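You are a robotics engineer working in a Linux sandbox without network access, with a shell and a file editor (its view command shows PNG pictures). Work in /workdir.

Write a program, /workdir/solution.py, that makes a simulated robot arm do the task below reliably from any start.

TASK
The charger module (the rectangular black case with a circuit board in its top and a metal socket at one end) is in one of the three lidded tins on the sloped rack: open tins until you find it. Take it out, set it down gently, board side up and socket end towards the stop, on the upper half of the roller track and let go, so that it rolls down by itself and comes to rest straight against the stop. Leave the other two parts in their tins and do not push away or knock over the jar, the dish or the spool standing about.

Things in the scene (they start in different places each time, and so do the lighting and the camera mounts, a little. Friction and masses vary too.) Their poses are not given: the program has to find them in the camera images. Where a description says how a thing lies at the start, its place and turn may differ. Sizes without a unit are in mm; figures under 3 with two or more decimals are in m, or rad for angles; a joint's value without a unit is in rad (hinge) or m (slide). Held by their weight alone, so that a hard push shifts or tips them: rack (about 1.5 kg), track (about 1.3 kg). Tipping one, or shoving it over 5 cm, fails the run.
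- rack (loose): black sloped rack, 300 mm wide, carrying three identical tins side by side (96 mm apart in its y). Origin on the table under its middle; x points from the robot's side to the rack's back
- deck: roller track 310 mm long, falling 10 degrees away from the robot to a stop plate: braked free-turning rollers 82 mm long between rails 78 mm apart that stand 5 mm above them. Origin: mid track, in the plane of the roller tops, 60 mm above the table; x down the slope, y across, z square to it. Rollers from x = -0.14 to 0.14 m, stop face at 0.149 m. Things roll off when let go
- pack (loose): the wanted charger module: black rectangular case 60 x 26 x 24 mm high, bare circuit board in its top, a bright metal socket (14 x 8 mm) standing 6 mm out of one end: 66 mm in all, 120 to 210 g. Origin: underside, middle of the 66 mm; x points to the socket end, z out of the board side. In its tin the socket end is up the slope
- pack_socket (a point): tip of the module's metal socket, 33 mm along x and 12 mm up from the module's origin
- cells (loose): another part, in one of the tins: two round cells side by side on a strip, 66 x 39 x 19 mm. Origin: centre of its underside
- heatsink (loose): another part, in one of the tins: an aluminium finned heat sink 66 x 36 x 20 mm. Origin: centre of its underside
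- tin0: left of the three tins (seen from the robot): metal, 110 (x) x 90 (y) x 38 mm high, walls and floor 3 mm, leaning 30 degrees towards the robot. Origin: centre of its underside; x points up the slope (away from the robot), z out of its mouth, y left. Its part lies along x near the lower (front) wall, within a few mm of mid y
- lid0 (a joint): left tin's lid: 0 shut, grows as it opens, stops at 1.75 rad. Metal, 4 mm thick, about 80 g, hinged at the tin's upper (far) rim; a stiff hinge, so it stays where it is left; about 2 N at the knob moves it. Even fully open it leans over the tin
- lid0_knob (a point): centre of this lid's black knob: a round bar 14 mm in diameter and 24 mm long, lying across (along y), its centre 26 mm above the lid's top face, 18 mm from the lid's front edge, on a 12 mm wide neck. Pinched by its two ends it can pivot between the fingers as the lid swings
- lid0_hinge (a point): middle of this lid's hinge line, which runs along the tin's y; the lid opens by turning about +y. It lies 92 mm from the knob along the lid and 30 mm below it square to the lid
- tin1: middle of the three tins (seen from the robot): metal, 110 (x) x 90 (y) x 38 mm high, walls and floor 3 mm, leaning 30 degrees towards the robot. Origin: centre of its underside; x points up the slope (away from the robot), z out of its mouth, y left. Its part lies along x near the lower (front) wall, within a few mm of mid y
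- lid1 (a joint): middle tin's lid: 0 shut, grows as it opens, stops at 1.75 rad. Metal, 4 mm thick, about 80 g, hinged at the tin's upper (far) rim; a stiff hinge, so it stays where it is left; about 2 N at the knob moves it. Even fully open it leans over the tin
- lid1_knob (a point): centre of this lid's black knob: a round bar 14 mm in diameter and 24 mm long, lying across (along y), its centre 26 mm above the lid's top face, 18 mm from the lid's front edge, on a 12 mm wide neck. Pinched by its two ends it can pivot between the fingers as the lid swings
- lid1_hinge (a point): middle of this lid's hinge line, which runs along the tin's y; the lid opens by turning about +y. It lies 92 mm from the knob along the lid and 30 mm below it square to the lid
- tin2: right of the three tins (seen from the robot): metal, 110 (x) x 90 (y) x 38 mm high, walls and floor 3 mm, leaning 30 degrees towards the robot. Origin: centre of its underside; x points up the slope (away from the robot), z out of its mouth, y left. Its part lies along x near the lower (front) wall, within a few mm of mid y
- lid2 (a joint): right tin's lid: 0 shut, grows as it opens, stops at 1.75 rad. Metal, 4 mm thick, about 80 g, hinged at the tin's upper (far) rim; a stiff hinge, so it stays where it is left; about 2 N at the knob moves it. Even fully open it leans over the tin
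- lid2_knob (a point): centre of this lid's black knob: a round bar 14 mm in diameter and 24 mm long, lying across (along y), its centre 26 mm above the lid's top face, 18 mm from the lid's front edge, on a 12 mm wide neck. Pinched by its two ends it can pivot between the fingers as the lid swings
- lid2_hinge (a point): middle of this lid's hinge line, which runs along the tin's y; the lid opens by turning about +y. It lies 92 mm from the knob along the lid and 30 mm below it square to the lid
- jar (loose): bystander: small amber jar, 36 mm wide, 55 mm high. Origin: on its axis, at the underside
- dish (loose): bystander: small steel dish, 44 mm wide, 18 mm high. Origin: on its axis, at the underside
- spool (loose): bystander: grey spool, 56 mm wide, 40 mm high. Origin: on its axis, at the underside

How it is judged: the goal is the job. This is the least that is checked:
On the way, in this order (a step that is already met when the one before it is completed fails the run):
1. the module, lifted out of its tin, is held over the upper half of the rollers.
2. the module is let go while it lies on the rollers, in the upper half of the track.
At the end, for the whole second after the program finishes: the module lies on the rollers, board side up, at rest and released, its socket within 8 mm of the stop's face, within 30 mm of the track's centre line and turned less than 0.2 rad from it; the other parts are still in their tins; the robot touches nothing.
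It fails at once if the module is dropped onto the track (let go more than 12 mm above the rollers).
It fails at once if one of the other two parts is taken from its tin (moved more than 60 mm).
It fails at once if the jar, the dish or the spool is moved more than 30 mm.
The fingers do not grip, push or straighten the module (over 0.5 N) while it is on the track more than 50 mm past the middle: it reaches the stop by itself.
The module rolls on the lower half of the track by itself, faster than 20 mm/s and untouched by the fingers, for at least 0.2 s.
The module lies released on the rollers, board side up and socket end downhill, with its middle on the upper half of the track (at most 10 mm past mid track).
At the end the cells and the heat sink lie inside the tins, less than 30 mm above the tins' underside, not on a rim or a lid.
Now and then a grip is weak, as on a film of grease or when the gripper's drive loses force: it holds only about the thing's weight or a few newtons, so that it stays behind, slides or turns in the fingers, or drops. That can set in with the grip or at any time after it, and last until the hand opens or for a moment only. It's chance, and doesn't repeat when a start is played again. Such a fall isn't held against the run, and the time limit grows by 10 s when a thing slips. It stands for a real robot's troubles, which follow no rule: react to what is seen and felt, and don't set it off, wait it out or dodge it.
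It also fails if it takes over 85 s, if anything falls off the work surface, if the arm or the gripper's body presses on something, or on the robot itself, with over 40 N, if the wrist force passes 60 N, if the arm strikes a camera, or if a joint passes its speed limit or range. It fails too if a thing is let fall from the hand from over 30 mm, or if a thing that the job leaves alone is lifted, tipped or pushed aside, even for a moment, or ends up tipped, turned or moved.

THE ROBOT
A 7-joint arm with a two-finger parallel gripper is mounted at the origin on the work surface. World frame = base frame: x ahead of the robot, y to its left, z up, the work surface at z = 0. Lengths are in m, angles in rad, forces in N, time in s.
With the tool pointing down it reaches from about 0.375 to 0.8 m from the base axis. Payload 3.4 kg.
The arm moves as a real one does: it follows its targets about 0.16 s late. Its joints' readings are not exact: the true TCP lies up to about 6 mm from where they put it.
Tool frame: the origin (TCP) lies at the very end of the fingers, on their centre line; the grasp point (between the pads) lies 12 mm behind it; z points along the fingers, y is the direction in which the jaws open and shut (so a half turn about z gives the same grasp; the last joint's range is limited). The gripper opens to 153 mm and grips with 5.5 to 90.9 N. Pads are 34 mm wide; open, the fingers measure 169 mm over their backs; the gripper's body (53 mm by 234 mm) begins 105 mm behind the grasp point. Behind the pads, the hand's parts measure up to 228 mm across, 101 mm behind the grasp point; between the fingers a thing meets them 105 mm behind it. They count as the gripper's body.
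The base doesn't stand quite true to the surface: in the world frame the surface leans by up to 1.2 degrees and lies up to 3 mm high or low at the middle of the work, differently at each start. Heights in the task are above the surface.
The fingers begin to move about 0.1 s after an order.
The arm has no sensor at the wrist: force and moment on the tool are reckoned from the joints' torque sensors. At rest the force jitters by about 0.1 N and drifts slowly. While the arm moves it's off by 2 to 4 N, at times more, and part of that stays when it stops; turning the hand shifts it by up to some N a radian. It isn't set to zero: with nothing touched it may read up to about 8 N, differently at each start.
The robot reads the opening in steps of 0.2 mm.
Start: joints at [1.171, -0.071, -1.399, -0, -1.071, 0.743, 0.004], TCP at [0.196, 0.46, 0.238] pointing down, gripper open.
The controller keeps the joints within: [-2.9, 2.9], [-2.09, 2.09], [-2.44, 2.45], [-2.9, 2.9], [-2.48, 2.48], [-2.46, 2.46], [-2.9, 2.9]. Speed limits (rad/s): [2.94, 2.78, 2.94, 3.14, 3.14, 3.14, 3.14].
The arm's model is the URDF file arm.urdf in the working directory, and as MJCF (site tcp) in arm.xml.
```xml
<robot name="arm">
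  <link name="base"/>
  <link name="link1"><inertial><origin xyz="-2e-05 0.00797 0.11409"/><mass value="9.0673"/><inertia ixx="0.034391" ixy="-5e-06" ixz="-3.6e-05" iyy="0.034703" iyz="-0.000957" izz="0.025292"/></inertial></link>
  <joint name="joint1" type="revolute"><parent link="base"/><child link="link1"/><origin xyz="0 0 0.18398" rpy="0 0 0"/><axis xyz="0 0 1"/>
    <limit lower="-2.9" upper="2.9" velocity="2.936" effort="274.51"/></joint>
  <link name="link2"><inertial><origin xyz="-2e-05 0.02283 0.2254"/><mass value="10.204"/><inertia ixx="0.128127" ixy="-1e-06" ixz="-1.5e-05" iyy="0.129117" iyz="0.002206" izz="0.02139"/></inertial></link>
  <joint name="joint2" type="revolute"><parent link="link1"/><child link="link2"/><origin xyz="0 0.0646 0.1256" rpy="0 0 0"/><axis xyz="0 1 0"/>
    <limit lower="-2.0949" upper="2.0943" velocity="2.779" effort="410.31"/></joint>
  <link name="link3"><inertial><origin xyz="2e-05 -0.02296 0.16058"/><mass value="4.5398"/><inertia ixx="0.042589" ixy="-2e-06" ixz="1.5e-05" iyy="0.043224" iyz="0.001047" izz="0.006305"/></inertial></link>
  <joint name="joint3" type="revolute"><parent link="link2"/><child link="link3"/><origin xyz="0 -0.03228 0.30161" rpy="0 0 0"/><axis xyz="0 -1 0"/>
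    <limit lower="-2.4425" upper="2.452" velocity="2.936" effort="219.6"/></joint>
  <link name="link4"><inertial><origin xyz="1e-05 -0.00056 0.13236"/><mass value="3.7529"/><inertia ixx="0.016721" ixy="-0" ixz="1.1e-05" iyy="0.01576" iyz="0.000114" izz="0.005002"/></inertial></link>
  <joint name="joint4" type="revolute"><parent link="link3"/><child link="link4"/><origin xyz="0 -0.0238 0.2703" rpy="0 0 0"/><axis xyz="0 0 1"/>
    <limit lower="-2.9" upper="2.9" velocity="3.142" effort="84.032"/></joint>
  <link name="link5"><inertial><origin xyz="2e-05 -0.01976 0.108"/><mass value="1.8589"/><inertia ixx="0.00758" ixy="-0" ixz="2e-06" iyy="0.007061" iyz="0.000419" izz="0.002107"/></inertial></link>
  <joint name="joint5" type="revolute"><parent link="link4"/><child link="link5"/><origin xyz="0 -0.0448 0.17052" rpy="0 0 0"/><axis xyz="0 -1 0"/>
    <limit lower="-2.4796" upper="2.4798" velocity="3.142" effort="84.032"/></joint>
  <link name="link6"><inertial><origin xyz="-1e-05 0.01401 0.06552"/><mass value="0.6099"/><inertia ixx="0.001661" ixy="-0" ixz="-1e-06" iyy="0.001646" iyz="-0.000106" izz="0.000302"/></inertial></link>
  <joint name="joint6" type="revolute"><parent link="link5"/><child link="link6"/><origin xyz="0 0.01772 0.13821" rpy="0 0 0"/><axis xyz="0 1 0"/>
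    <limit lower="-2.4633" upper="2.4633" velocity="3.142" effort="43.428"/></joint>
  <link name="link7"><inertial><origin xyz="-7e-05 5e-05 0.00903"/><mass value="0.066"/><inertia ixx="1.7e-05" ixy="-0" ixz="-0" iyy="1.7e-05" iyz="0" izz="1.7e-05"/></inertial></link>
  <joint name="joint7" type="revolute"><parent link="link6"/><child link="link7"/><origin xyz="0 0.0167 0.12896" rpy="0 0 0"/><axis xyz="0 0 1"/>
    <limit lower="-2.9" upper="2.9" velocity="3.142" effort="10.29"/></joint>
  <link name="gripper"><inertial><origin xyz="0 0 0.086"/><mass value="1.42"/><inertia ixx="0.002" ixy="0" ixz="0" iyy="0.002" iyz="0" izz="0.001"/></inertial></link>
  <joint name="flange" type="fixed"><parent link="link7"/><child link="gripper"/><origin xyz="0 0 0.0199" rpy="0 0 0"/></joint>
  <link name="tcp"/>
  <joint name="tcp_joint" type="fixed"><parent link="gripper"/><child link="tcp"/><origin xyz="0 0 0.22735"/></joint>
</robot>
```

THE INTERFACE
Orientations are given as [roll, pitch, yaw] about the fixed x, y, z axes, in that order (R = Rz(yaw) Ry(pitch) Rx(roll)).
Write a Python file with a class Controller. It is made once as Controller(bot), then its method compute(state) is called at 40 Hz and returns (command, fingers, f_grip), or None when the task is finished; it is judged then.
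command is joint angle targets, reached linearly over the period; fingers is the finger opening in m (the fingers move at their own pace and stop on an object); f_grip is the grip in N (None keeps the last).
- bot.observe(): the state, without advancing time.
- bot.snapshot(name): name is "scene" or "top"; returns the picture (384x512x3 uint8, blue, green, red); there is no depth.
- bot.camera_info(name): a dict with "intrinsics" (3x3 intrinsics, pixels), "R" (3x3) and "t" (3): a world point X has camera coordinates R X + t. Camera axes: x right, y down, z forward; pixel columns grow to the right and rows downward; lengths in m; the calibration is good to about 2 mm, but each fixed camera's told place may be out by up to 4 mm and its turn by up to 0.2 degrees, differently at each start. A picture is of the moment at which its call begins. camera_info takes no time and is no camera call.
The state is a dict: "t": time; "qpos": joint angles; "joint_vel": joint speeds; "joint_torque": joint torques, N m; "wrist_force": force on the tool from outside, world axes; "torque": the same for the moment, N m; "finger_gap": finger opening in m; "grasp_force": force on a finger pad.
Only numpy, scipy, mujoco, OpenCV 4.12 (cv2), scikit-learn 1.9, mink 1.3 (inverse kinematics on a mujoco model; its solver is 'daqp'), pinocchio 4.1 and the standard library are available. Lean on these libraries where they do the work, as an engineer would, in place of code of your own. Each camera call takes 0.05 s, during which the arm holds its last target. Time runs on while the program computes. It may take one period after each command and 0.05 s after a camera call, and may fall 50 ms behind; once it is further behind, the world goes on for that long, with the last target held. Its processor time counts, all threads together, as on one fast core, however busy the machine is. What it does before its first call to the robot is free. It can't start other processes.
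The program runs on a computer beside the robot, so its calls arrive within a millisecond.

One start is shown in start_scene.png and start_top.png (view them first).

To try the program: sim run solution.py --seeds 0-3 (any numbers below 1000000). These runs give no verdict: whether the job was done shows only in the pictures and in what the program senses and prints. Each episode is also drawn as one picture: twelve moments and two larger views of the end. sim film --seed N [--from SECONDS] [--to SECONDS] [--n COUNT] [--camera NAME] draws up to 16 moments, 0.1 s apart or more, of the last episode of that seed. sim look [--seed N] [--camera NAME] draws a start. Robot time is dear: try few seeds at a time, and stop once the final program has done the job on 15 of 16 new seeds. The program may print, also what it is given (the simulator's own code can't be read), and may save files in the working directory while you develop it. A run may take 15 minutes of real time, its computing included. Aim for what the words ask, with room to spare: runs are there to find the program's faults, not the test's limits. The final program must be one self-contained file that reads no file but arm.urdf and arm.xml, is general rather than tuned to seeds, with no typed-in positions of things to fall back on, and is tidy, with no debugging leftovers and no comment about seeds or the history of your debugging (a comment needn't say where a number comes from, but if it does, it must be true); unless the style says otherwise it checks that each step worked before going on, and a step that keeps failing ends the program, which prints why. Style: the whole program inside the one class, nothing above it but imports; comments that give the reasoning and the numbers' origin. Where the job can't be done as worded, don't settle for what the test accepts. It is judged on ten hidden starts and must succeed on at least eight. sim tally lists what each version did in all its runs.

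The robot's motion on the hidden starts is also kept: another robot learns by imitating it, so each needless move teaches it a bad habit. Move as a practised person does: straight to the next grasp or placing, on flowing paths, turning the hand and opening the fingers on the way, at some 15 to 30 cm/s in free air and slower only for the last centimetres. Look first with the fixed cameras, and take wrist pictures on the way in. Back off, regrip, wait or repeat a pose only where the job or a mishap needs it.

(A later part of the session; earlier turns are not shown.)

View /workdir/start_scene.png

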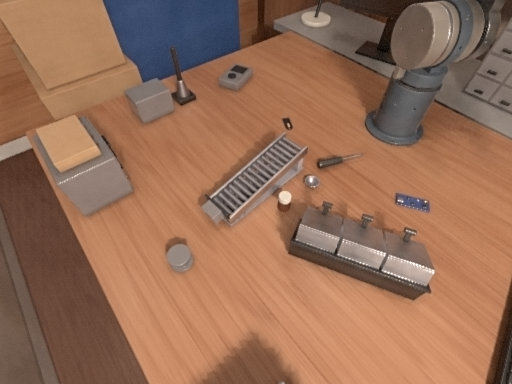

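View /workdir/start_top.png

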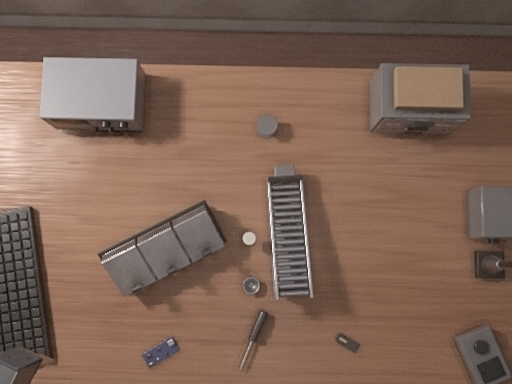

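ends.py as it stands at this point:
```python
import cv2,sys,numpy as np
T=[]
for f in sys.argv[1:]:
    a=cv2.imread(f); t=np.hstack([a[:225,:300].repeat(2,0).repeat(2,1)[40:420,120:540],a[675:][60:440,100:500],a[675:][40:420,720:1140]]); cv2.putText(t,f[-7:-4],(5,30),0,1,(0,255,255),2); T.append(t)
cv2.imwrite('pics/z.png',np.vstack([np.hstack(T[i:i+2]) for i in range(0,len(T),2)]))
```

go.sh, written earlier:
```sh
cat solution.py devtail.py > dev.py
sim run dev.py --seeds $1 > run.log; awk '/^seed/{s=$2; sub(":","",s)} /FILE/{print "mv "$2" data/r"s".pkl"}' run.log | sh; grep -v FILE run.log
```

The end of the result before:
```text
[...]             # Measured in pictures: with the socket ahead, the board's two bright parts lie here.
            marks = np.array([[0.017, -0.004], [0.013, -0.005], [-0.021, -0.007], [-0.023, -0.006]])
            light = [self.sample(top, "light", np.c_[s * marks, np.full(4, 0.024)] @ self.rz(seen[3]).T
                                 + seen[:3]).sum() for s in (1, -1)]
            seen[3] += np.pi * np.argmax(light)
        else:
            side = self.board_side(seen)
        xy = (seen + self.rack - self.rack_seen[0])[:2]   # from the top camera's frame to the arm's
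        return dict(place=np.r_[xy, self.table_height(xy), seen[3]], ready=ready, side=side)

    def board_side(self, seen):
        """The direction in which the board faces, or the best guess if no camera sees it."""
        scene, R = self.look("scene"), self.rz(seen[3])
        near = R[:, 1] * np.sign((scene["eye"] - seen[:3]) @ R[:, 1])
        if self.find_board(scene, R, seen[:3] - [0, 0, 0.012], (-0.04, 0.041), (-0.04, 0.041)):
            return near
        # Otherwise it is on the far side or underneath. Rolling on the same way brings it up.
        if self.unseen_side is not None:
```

```bash
cd /workdir; sim run solution.py --seeds 108-115 | tee run.log; python ends.py $(awk '/drawn/{print $5}' run.log)
```

View /workdir/pics/z.png

```text
seed 108: ran (25.87 s, 0.25 s of it while the program computed)
  peaks (forces smoothed over 0.04 s; joint_speed as a share of its limit): {'wrist_N': 11.34, 'joint_speed': 0.48}
  printed:
    The module rests against the stop after 24.5 s.
seed 109: ran (30.39 s, 0.24 s of it while the program computed)
  peaks (forces smoothed over 0.04 s; joint_speed as a share of its limit): {'wrist_N': 11.68, 'joint_speed': 0.44}
  printed:
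    The module slipped from the fingers.
    The module rests against the stop after 29.0 s.
seed 110: ran (26.14 s, 0.24 s of it while the program computed)
  peaks (forces smoothed over 0.04 s; joint_speed as a share of its limit): {'wrist_N': 12.75, 'joint_speed': 0.44}
  printed:
    The module rests against the stop after 24.8 s.
seed 111: ran (19.75 s, 0.25 s of it while the program computed)
  peaks (forces smoothed over 0.04 s; joint_speed as a share of its limit): {'wrist_N': 9.02, 'joint_speed': 0.45}
  printed:
    The module rests against the stop after 18.4 s.
seed 112: ran (25.02 s, 0.24 s of it while the program computed)
  peaks (forces smoothed over 0.04 s; joint_speed as a share of its limit): {'wrist_N': 12.62, 'joint_speed': 0.44}
  printed:
    The module rests against the stop after 23.7 s.
seed 113: ran (15.75 s, 0.23 s of it while the program computed)
  peaks (forces smoothed over 0.04 s; joint_speed as a share of its limit): {'wrist_N': 12.0, 'joint_speed': 0.39}
  printed:
    The module rests against the stop after 14.4 s.
seed 114: ran (21.82 s, 0.25 s of it while the program computed)
  peaks (forces smoothed over 0.04 s; joint_speed as a share of its limit): {'wrist_N': 12.42, 'joint_speed': 0.42}
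  printed:
    The module rests against the stop after 20.5 s.
seed 115: ran (21.89 s, 0.24 s of it while the program computed)
  peaks (forces smoothed over 0.04 s; joint_speed as a share of its limit): {'wrist_N': 9.05, 'joint_speed': 0.47}
  printed:
    The module rests against the stop after 20.5 s.
seed 108 drawn, picture: /workdir/pics/film_74_108.png
seed 109 drawn, picture: /workdir/pics/film_74_109.png
seed 110 drawn, picture: /workdir/pics/film_74_110.png
seed 111 drawn, picture: /workdir/pics/film_74_111.png
seed 112 drawn, picture: /workdir/pics/film_74_112.png
seed 113 drawn, picture: /workdir/pics/film_74_113.png
seed 114 drawn, picture: /workdir/pics/film_74_114.png
seed 115 drawn, picture: /workdir/pics/film_74_115.png
8 run
```

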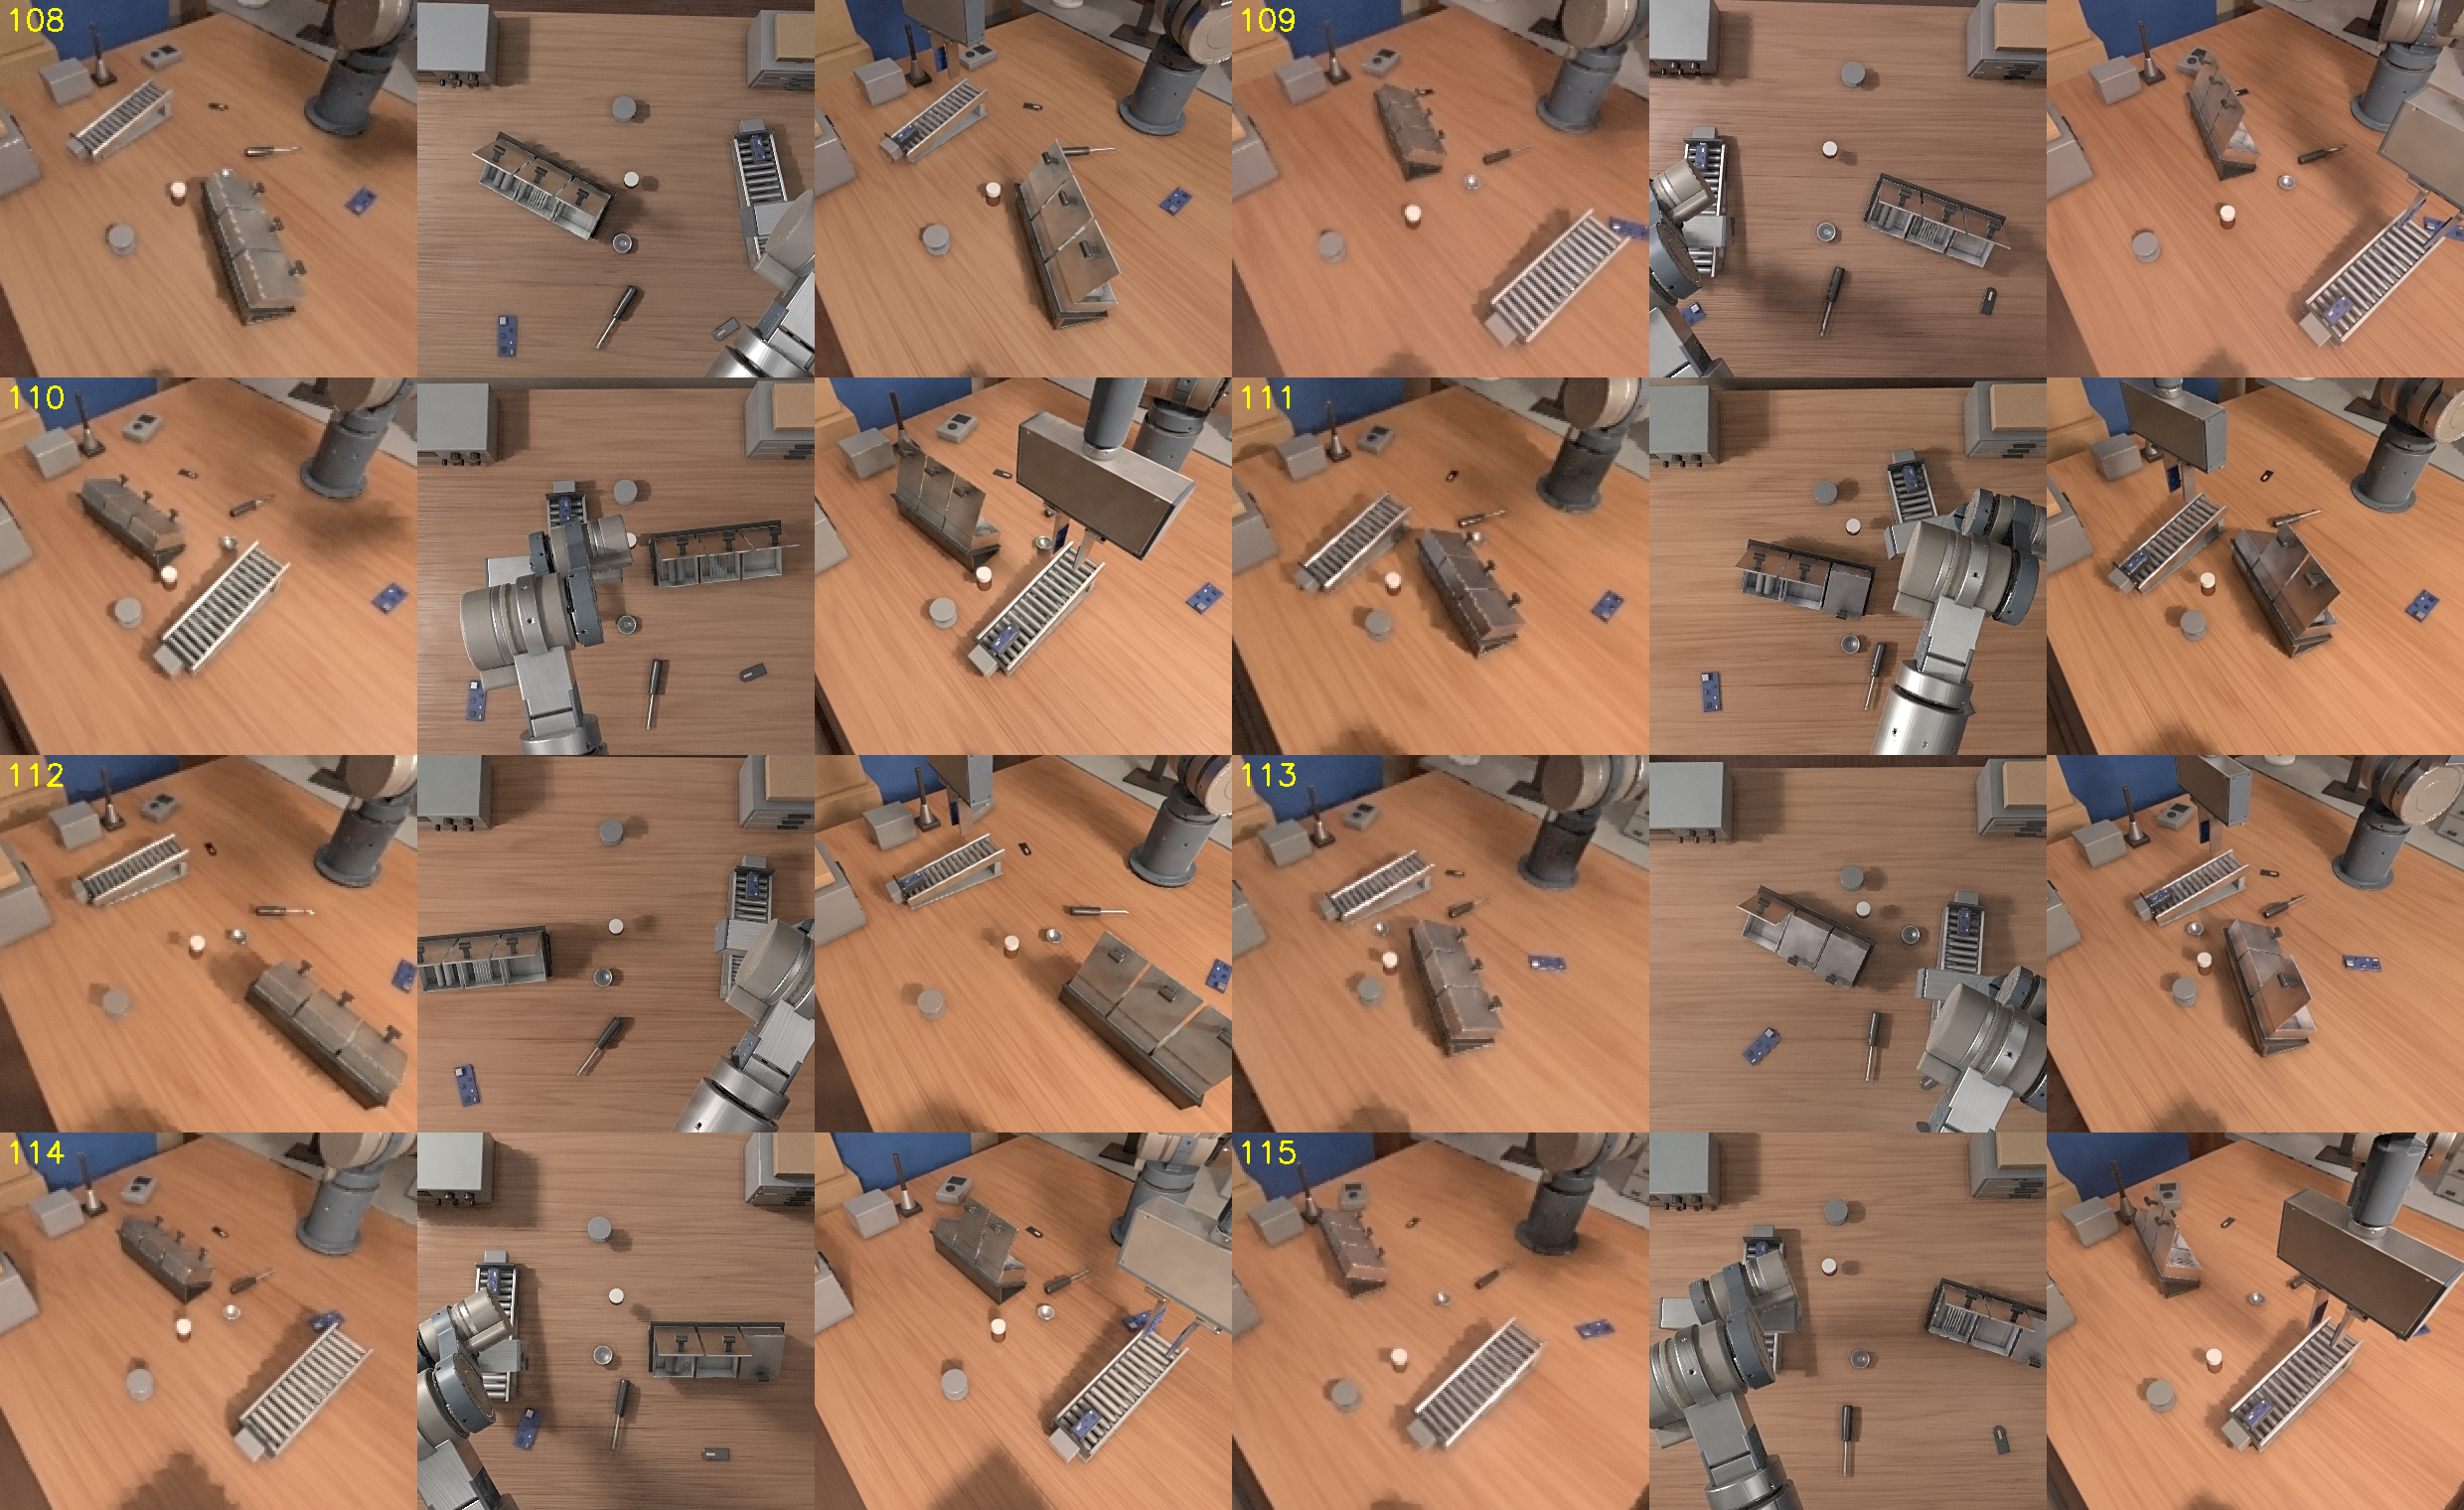

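```bash
cd /workdir; sim film --seed 109 --from 17.5 --to 23.5 --n 16 --camera top | tee f.log; cp $(awk '{print $2}' f.log) pics/z.png; sim tally solution.py; mkdir -p dev; mv blue.py dbg.py dev.py devtail.py dump.* ends.py faults.py f.log fits.pkl go.sh hov.py kin.py last.py moved.py off*.py ov.py pat.py per.py run.log shape.py show.py z.py data dev/; rm -rf __pycache__; ls
```

View /workdir/pics/z.png

```text
picture: /workdir/pics/part_2_109.png
version 1, dump.py: 2 runs, on seeds 0-1; peak wrist force 0 N, highest fall 0 mm, largest shift of a thing to be left alone 0 mm
version 2, dump.py: 24 runs, on seeds 0-23; peak wrist force 0 N, highest fall 0 mm, largest shift of a thing to be left alone 0 mm
version 3, dev.py: 1 runs, on seeds 0; peak wrist force 8 N, highest fall 0 mm, largest shift of a thing to be left alone 5 mm
version 4, dev.py: 3 runs, on seeds 0-2; peak wrist force 15 N, highest fall 0 mm, largest shift of a thing to be left alone 4 mm
version 5, dev.py: 8 runs, on seeds 2-9; peak wrist force 14 N, highest fall 0 mm, largest shift of a thing to be left alone 6 mm
version 6, dev.py: 5 runs, on seeds 0-1,3,7-8; peak wrist force 11 N, highest fall 108 mm, largest shift of a thing to be left alone 71 mm
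version 7, dev.py: 3 runs, on seeds 0,3,7; peak wrist force 10 N, highest fall 0 mm, largest shift of a thing to be left alone 3 mm
version 8, dev.py: 3 runs, on seeds 0,3,7; peak wrist force 10 N, highest fall 86 mm, largest shift of a thing to be left alone 42 mm
version 9, dev.py: 3 runs, on seeds 1,3,7; peak wrist force 17 N, highest fall 86 mm, largest shift of a thing to be left alone 25 mm
version 10, dev.py: 3 runs, on seeds 1,3,7; peak wrist force 11 N, highest fall 16 mm, largest shift of a thing to be left alone 3 mm
version 11, dev.py: 3 runs, on seeds 1,3,7; peak wrist force 21 N, highest fall 0 mm, largest shift of a thing to be left alone 12 mm
version 12, solution.py as it stands: 16 runs, on seeds 100-115; peak wrist force 14 N, highest fall 0 mm, largest shift of a thing to be left alone 10 mm
arm.urdf
arm.xml
dev
pics
solution.py
start_scene.png
start_top.png
```

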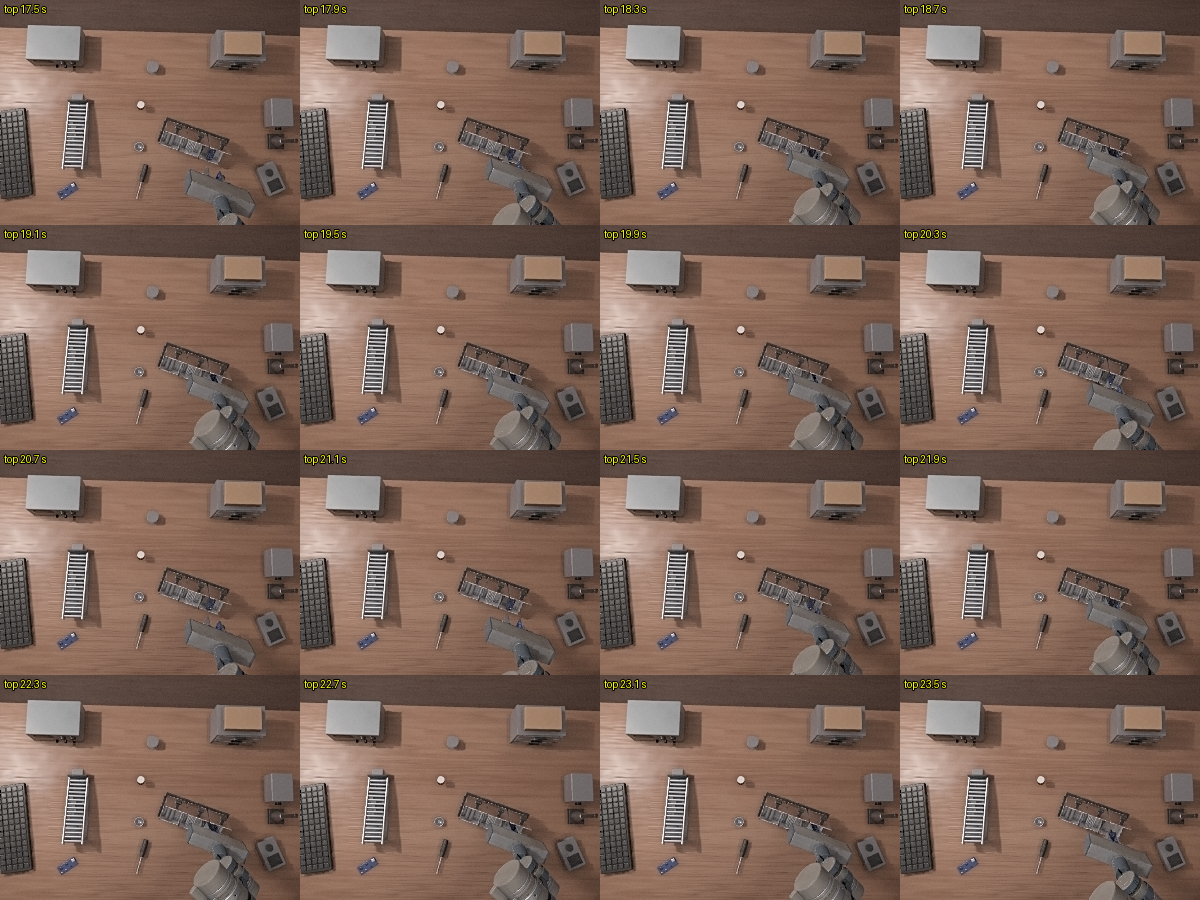

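```bash
cd /workdir; for s in $(seq 100 115); do cp $(sim look --seed $s --camera top | awk '{print $2}') dev/top$s.png; done; python - <<'E'
import cv2,numpy as np,glob
T=[]
for s in range(100,116):
    a=cv2.imread(f'dev/top{s}.png'); b=cv2.resize(cv2.imread(glob.glob(f'pics/film_*_{s}.png')[0])[675:,:600],a.shape[1::-1],interpolation=cv2.INTER_AREA)
    g=lambda x:cv2.cvtColor(x,cv2.COLOR_BGR2GRAY)
    t=cv2.resize(np.dstack([g(b),g(b),g(a)])[110:320,60:440],None,fx=1.65,fy=1.65,interpolation=cv2.INTER_CUBIC); t=cv2.convertScaleAbs(t,alpha=1.5); cv2.putText(t,str(s),(5,25),0,.8,(0,255,255),2); T.append(t)
cv2.imwrite('pics/z.png',np.vstack([np.hstack(T[i:i+4]) for i in range(0,16,4)]))
E
```

View /workdir/pics/z.png

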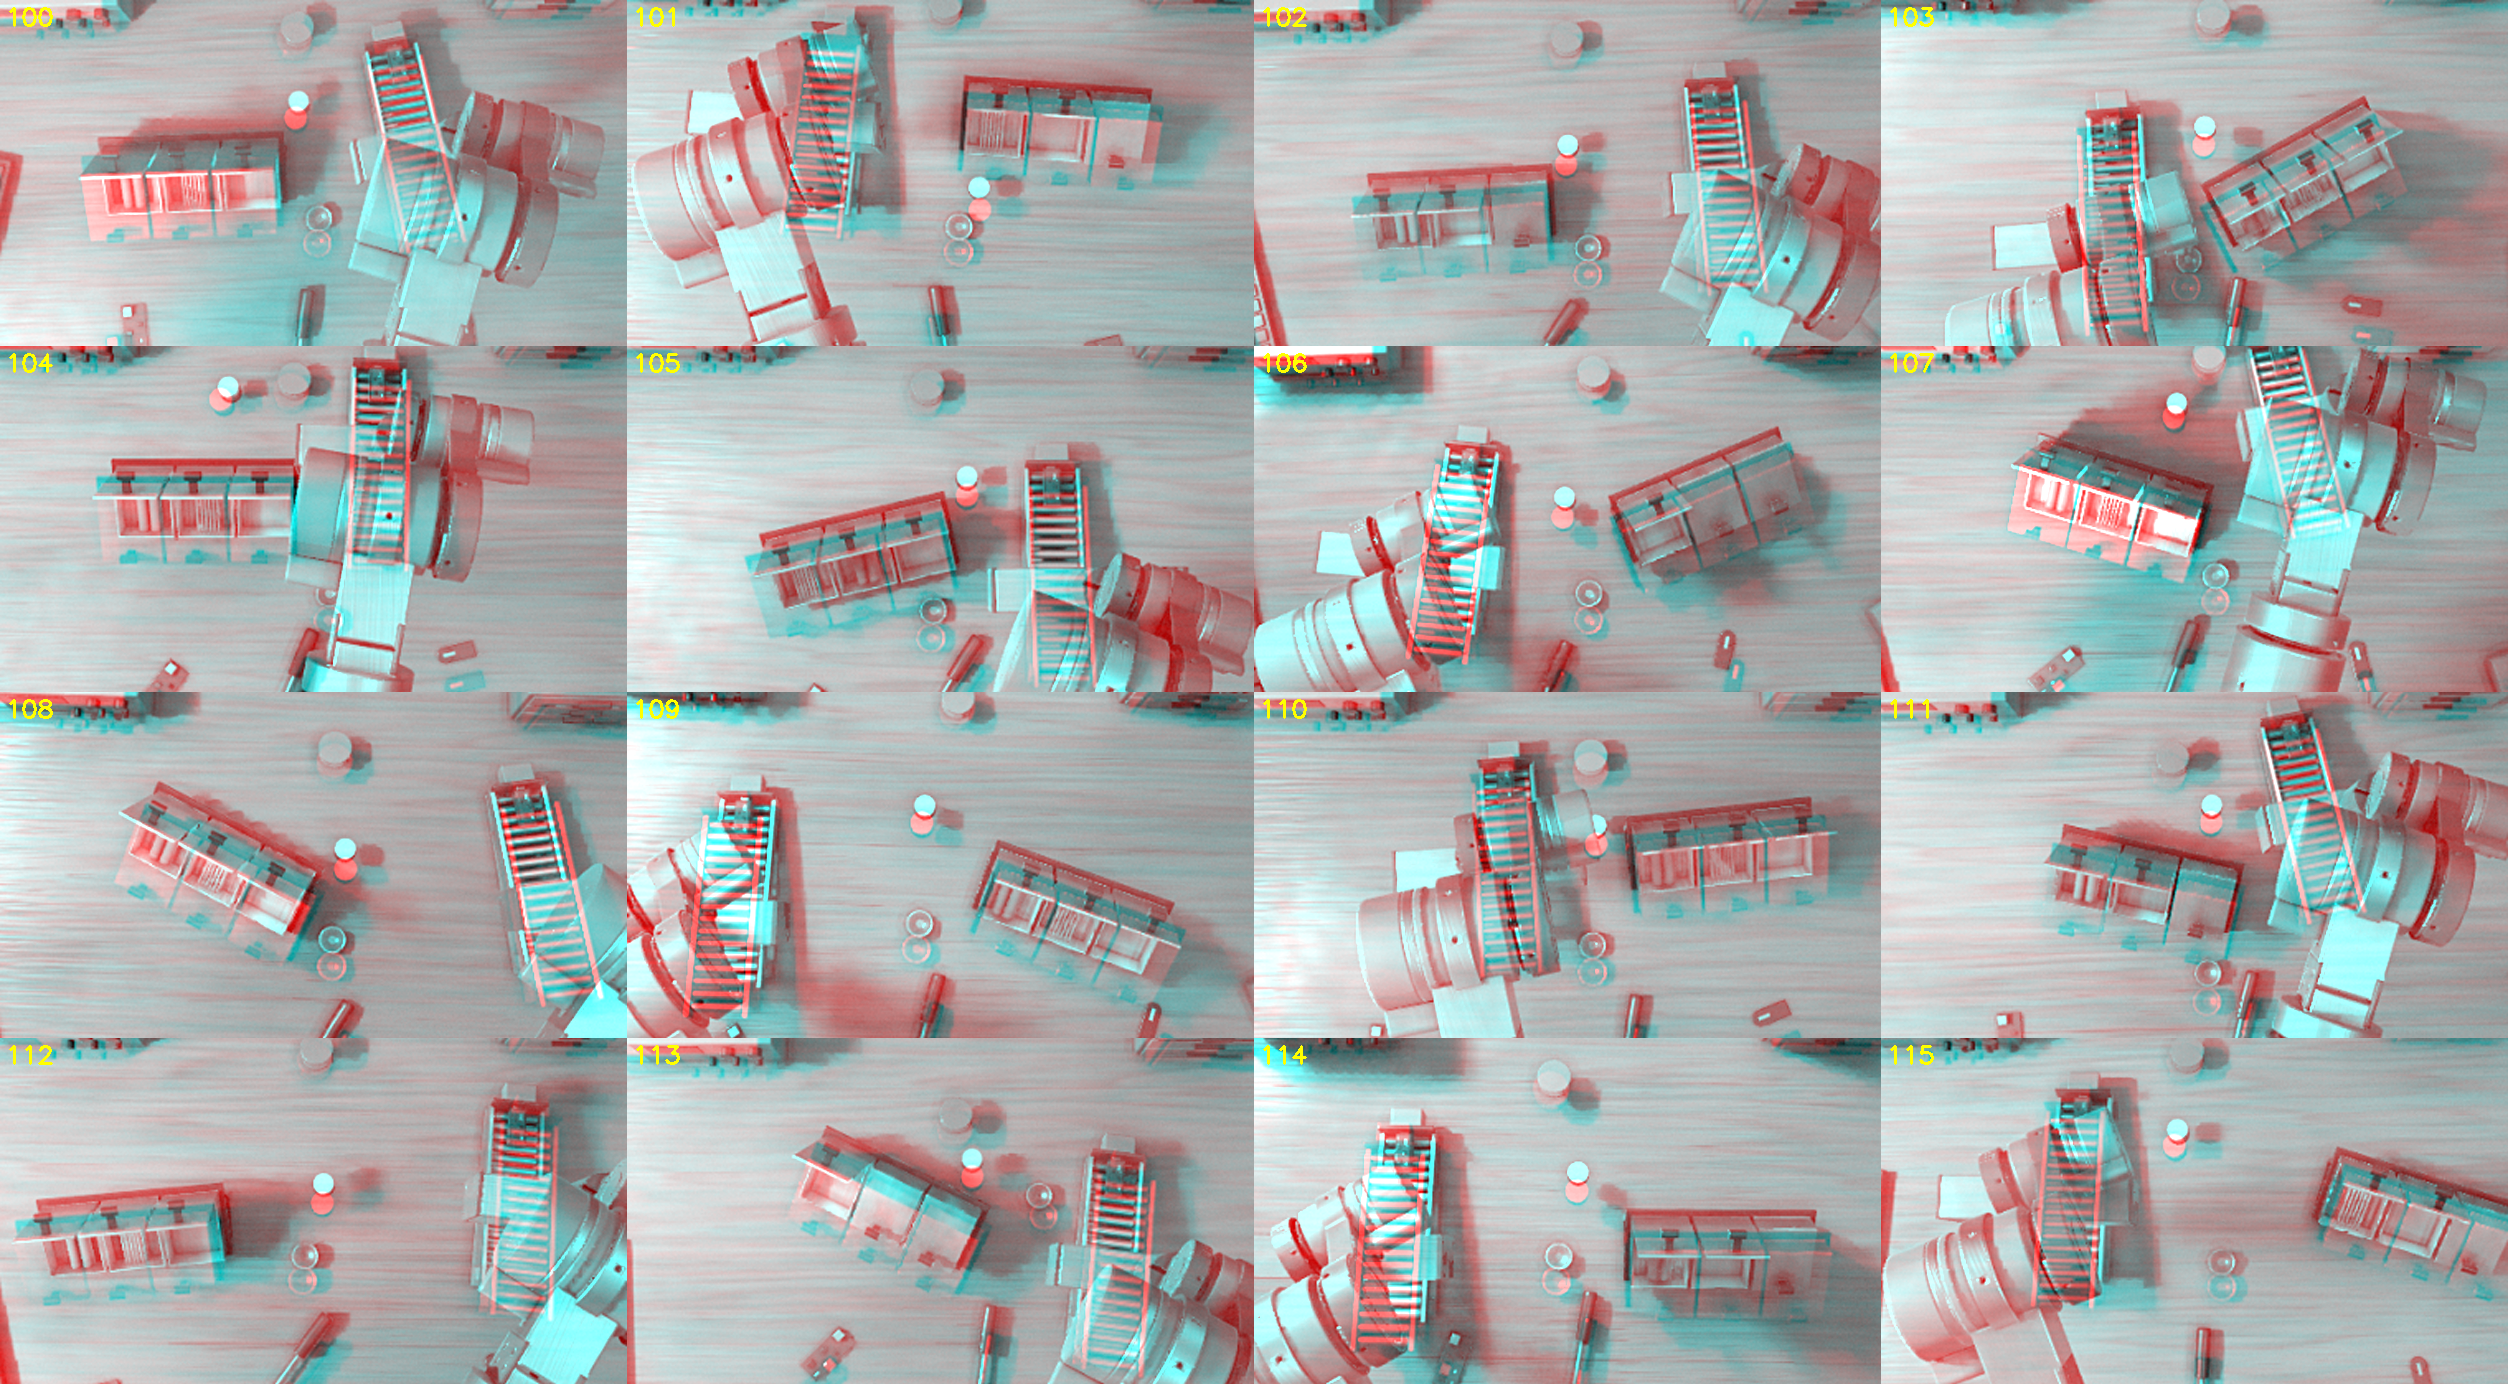

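```bash
cd /workdir; for s in $(seq 100 115); do cp $(sim film --seed $s --from 0 --n 2 --camera top | awk '{print $2}') dev/top$s.png; done; python - <<'E'
import cv2,numpy as np,glob
T=[]
for s in range(100,116):
    f=cv2.imread(f'dev/top{s}.png')
    if s==100: print(f.shape)
    h=f.shape[0]; w=h*4//3; a,b=f[:,:w],f[:,w:2*w]; k=w/512
    g=lambda x:cv2.cvtColor(x,cv2.COLOR_BGR2GRAY)
    t=cv2.resize(np.dstack([g(b),g(b),g(a)])[int(100*k):int(310*k),int(60*k):int(440*k)],(627,346),interpolation=cv2.INTER_CUBIC); t=cv2.convertScaleAbs(t,alpha=1.5); cv2.putText(t,str(s),(5,25),0,.8,(0,255,255),2); T.append(t)
cv2.imwrite('pics/z.png',np.vstack([np.hstack(T[i:i+4]) for i in range(0,16,4)]))
E
```

View /workdir/pics/z.png

```text
(450, 1200, 3)
```

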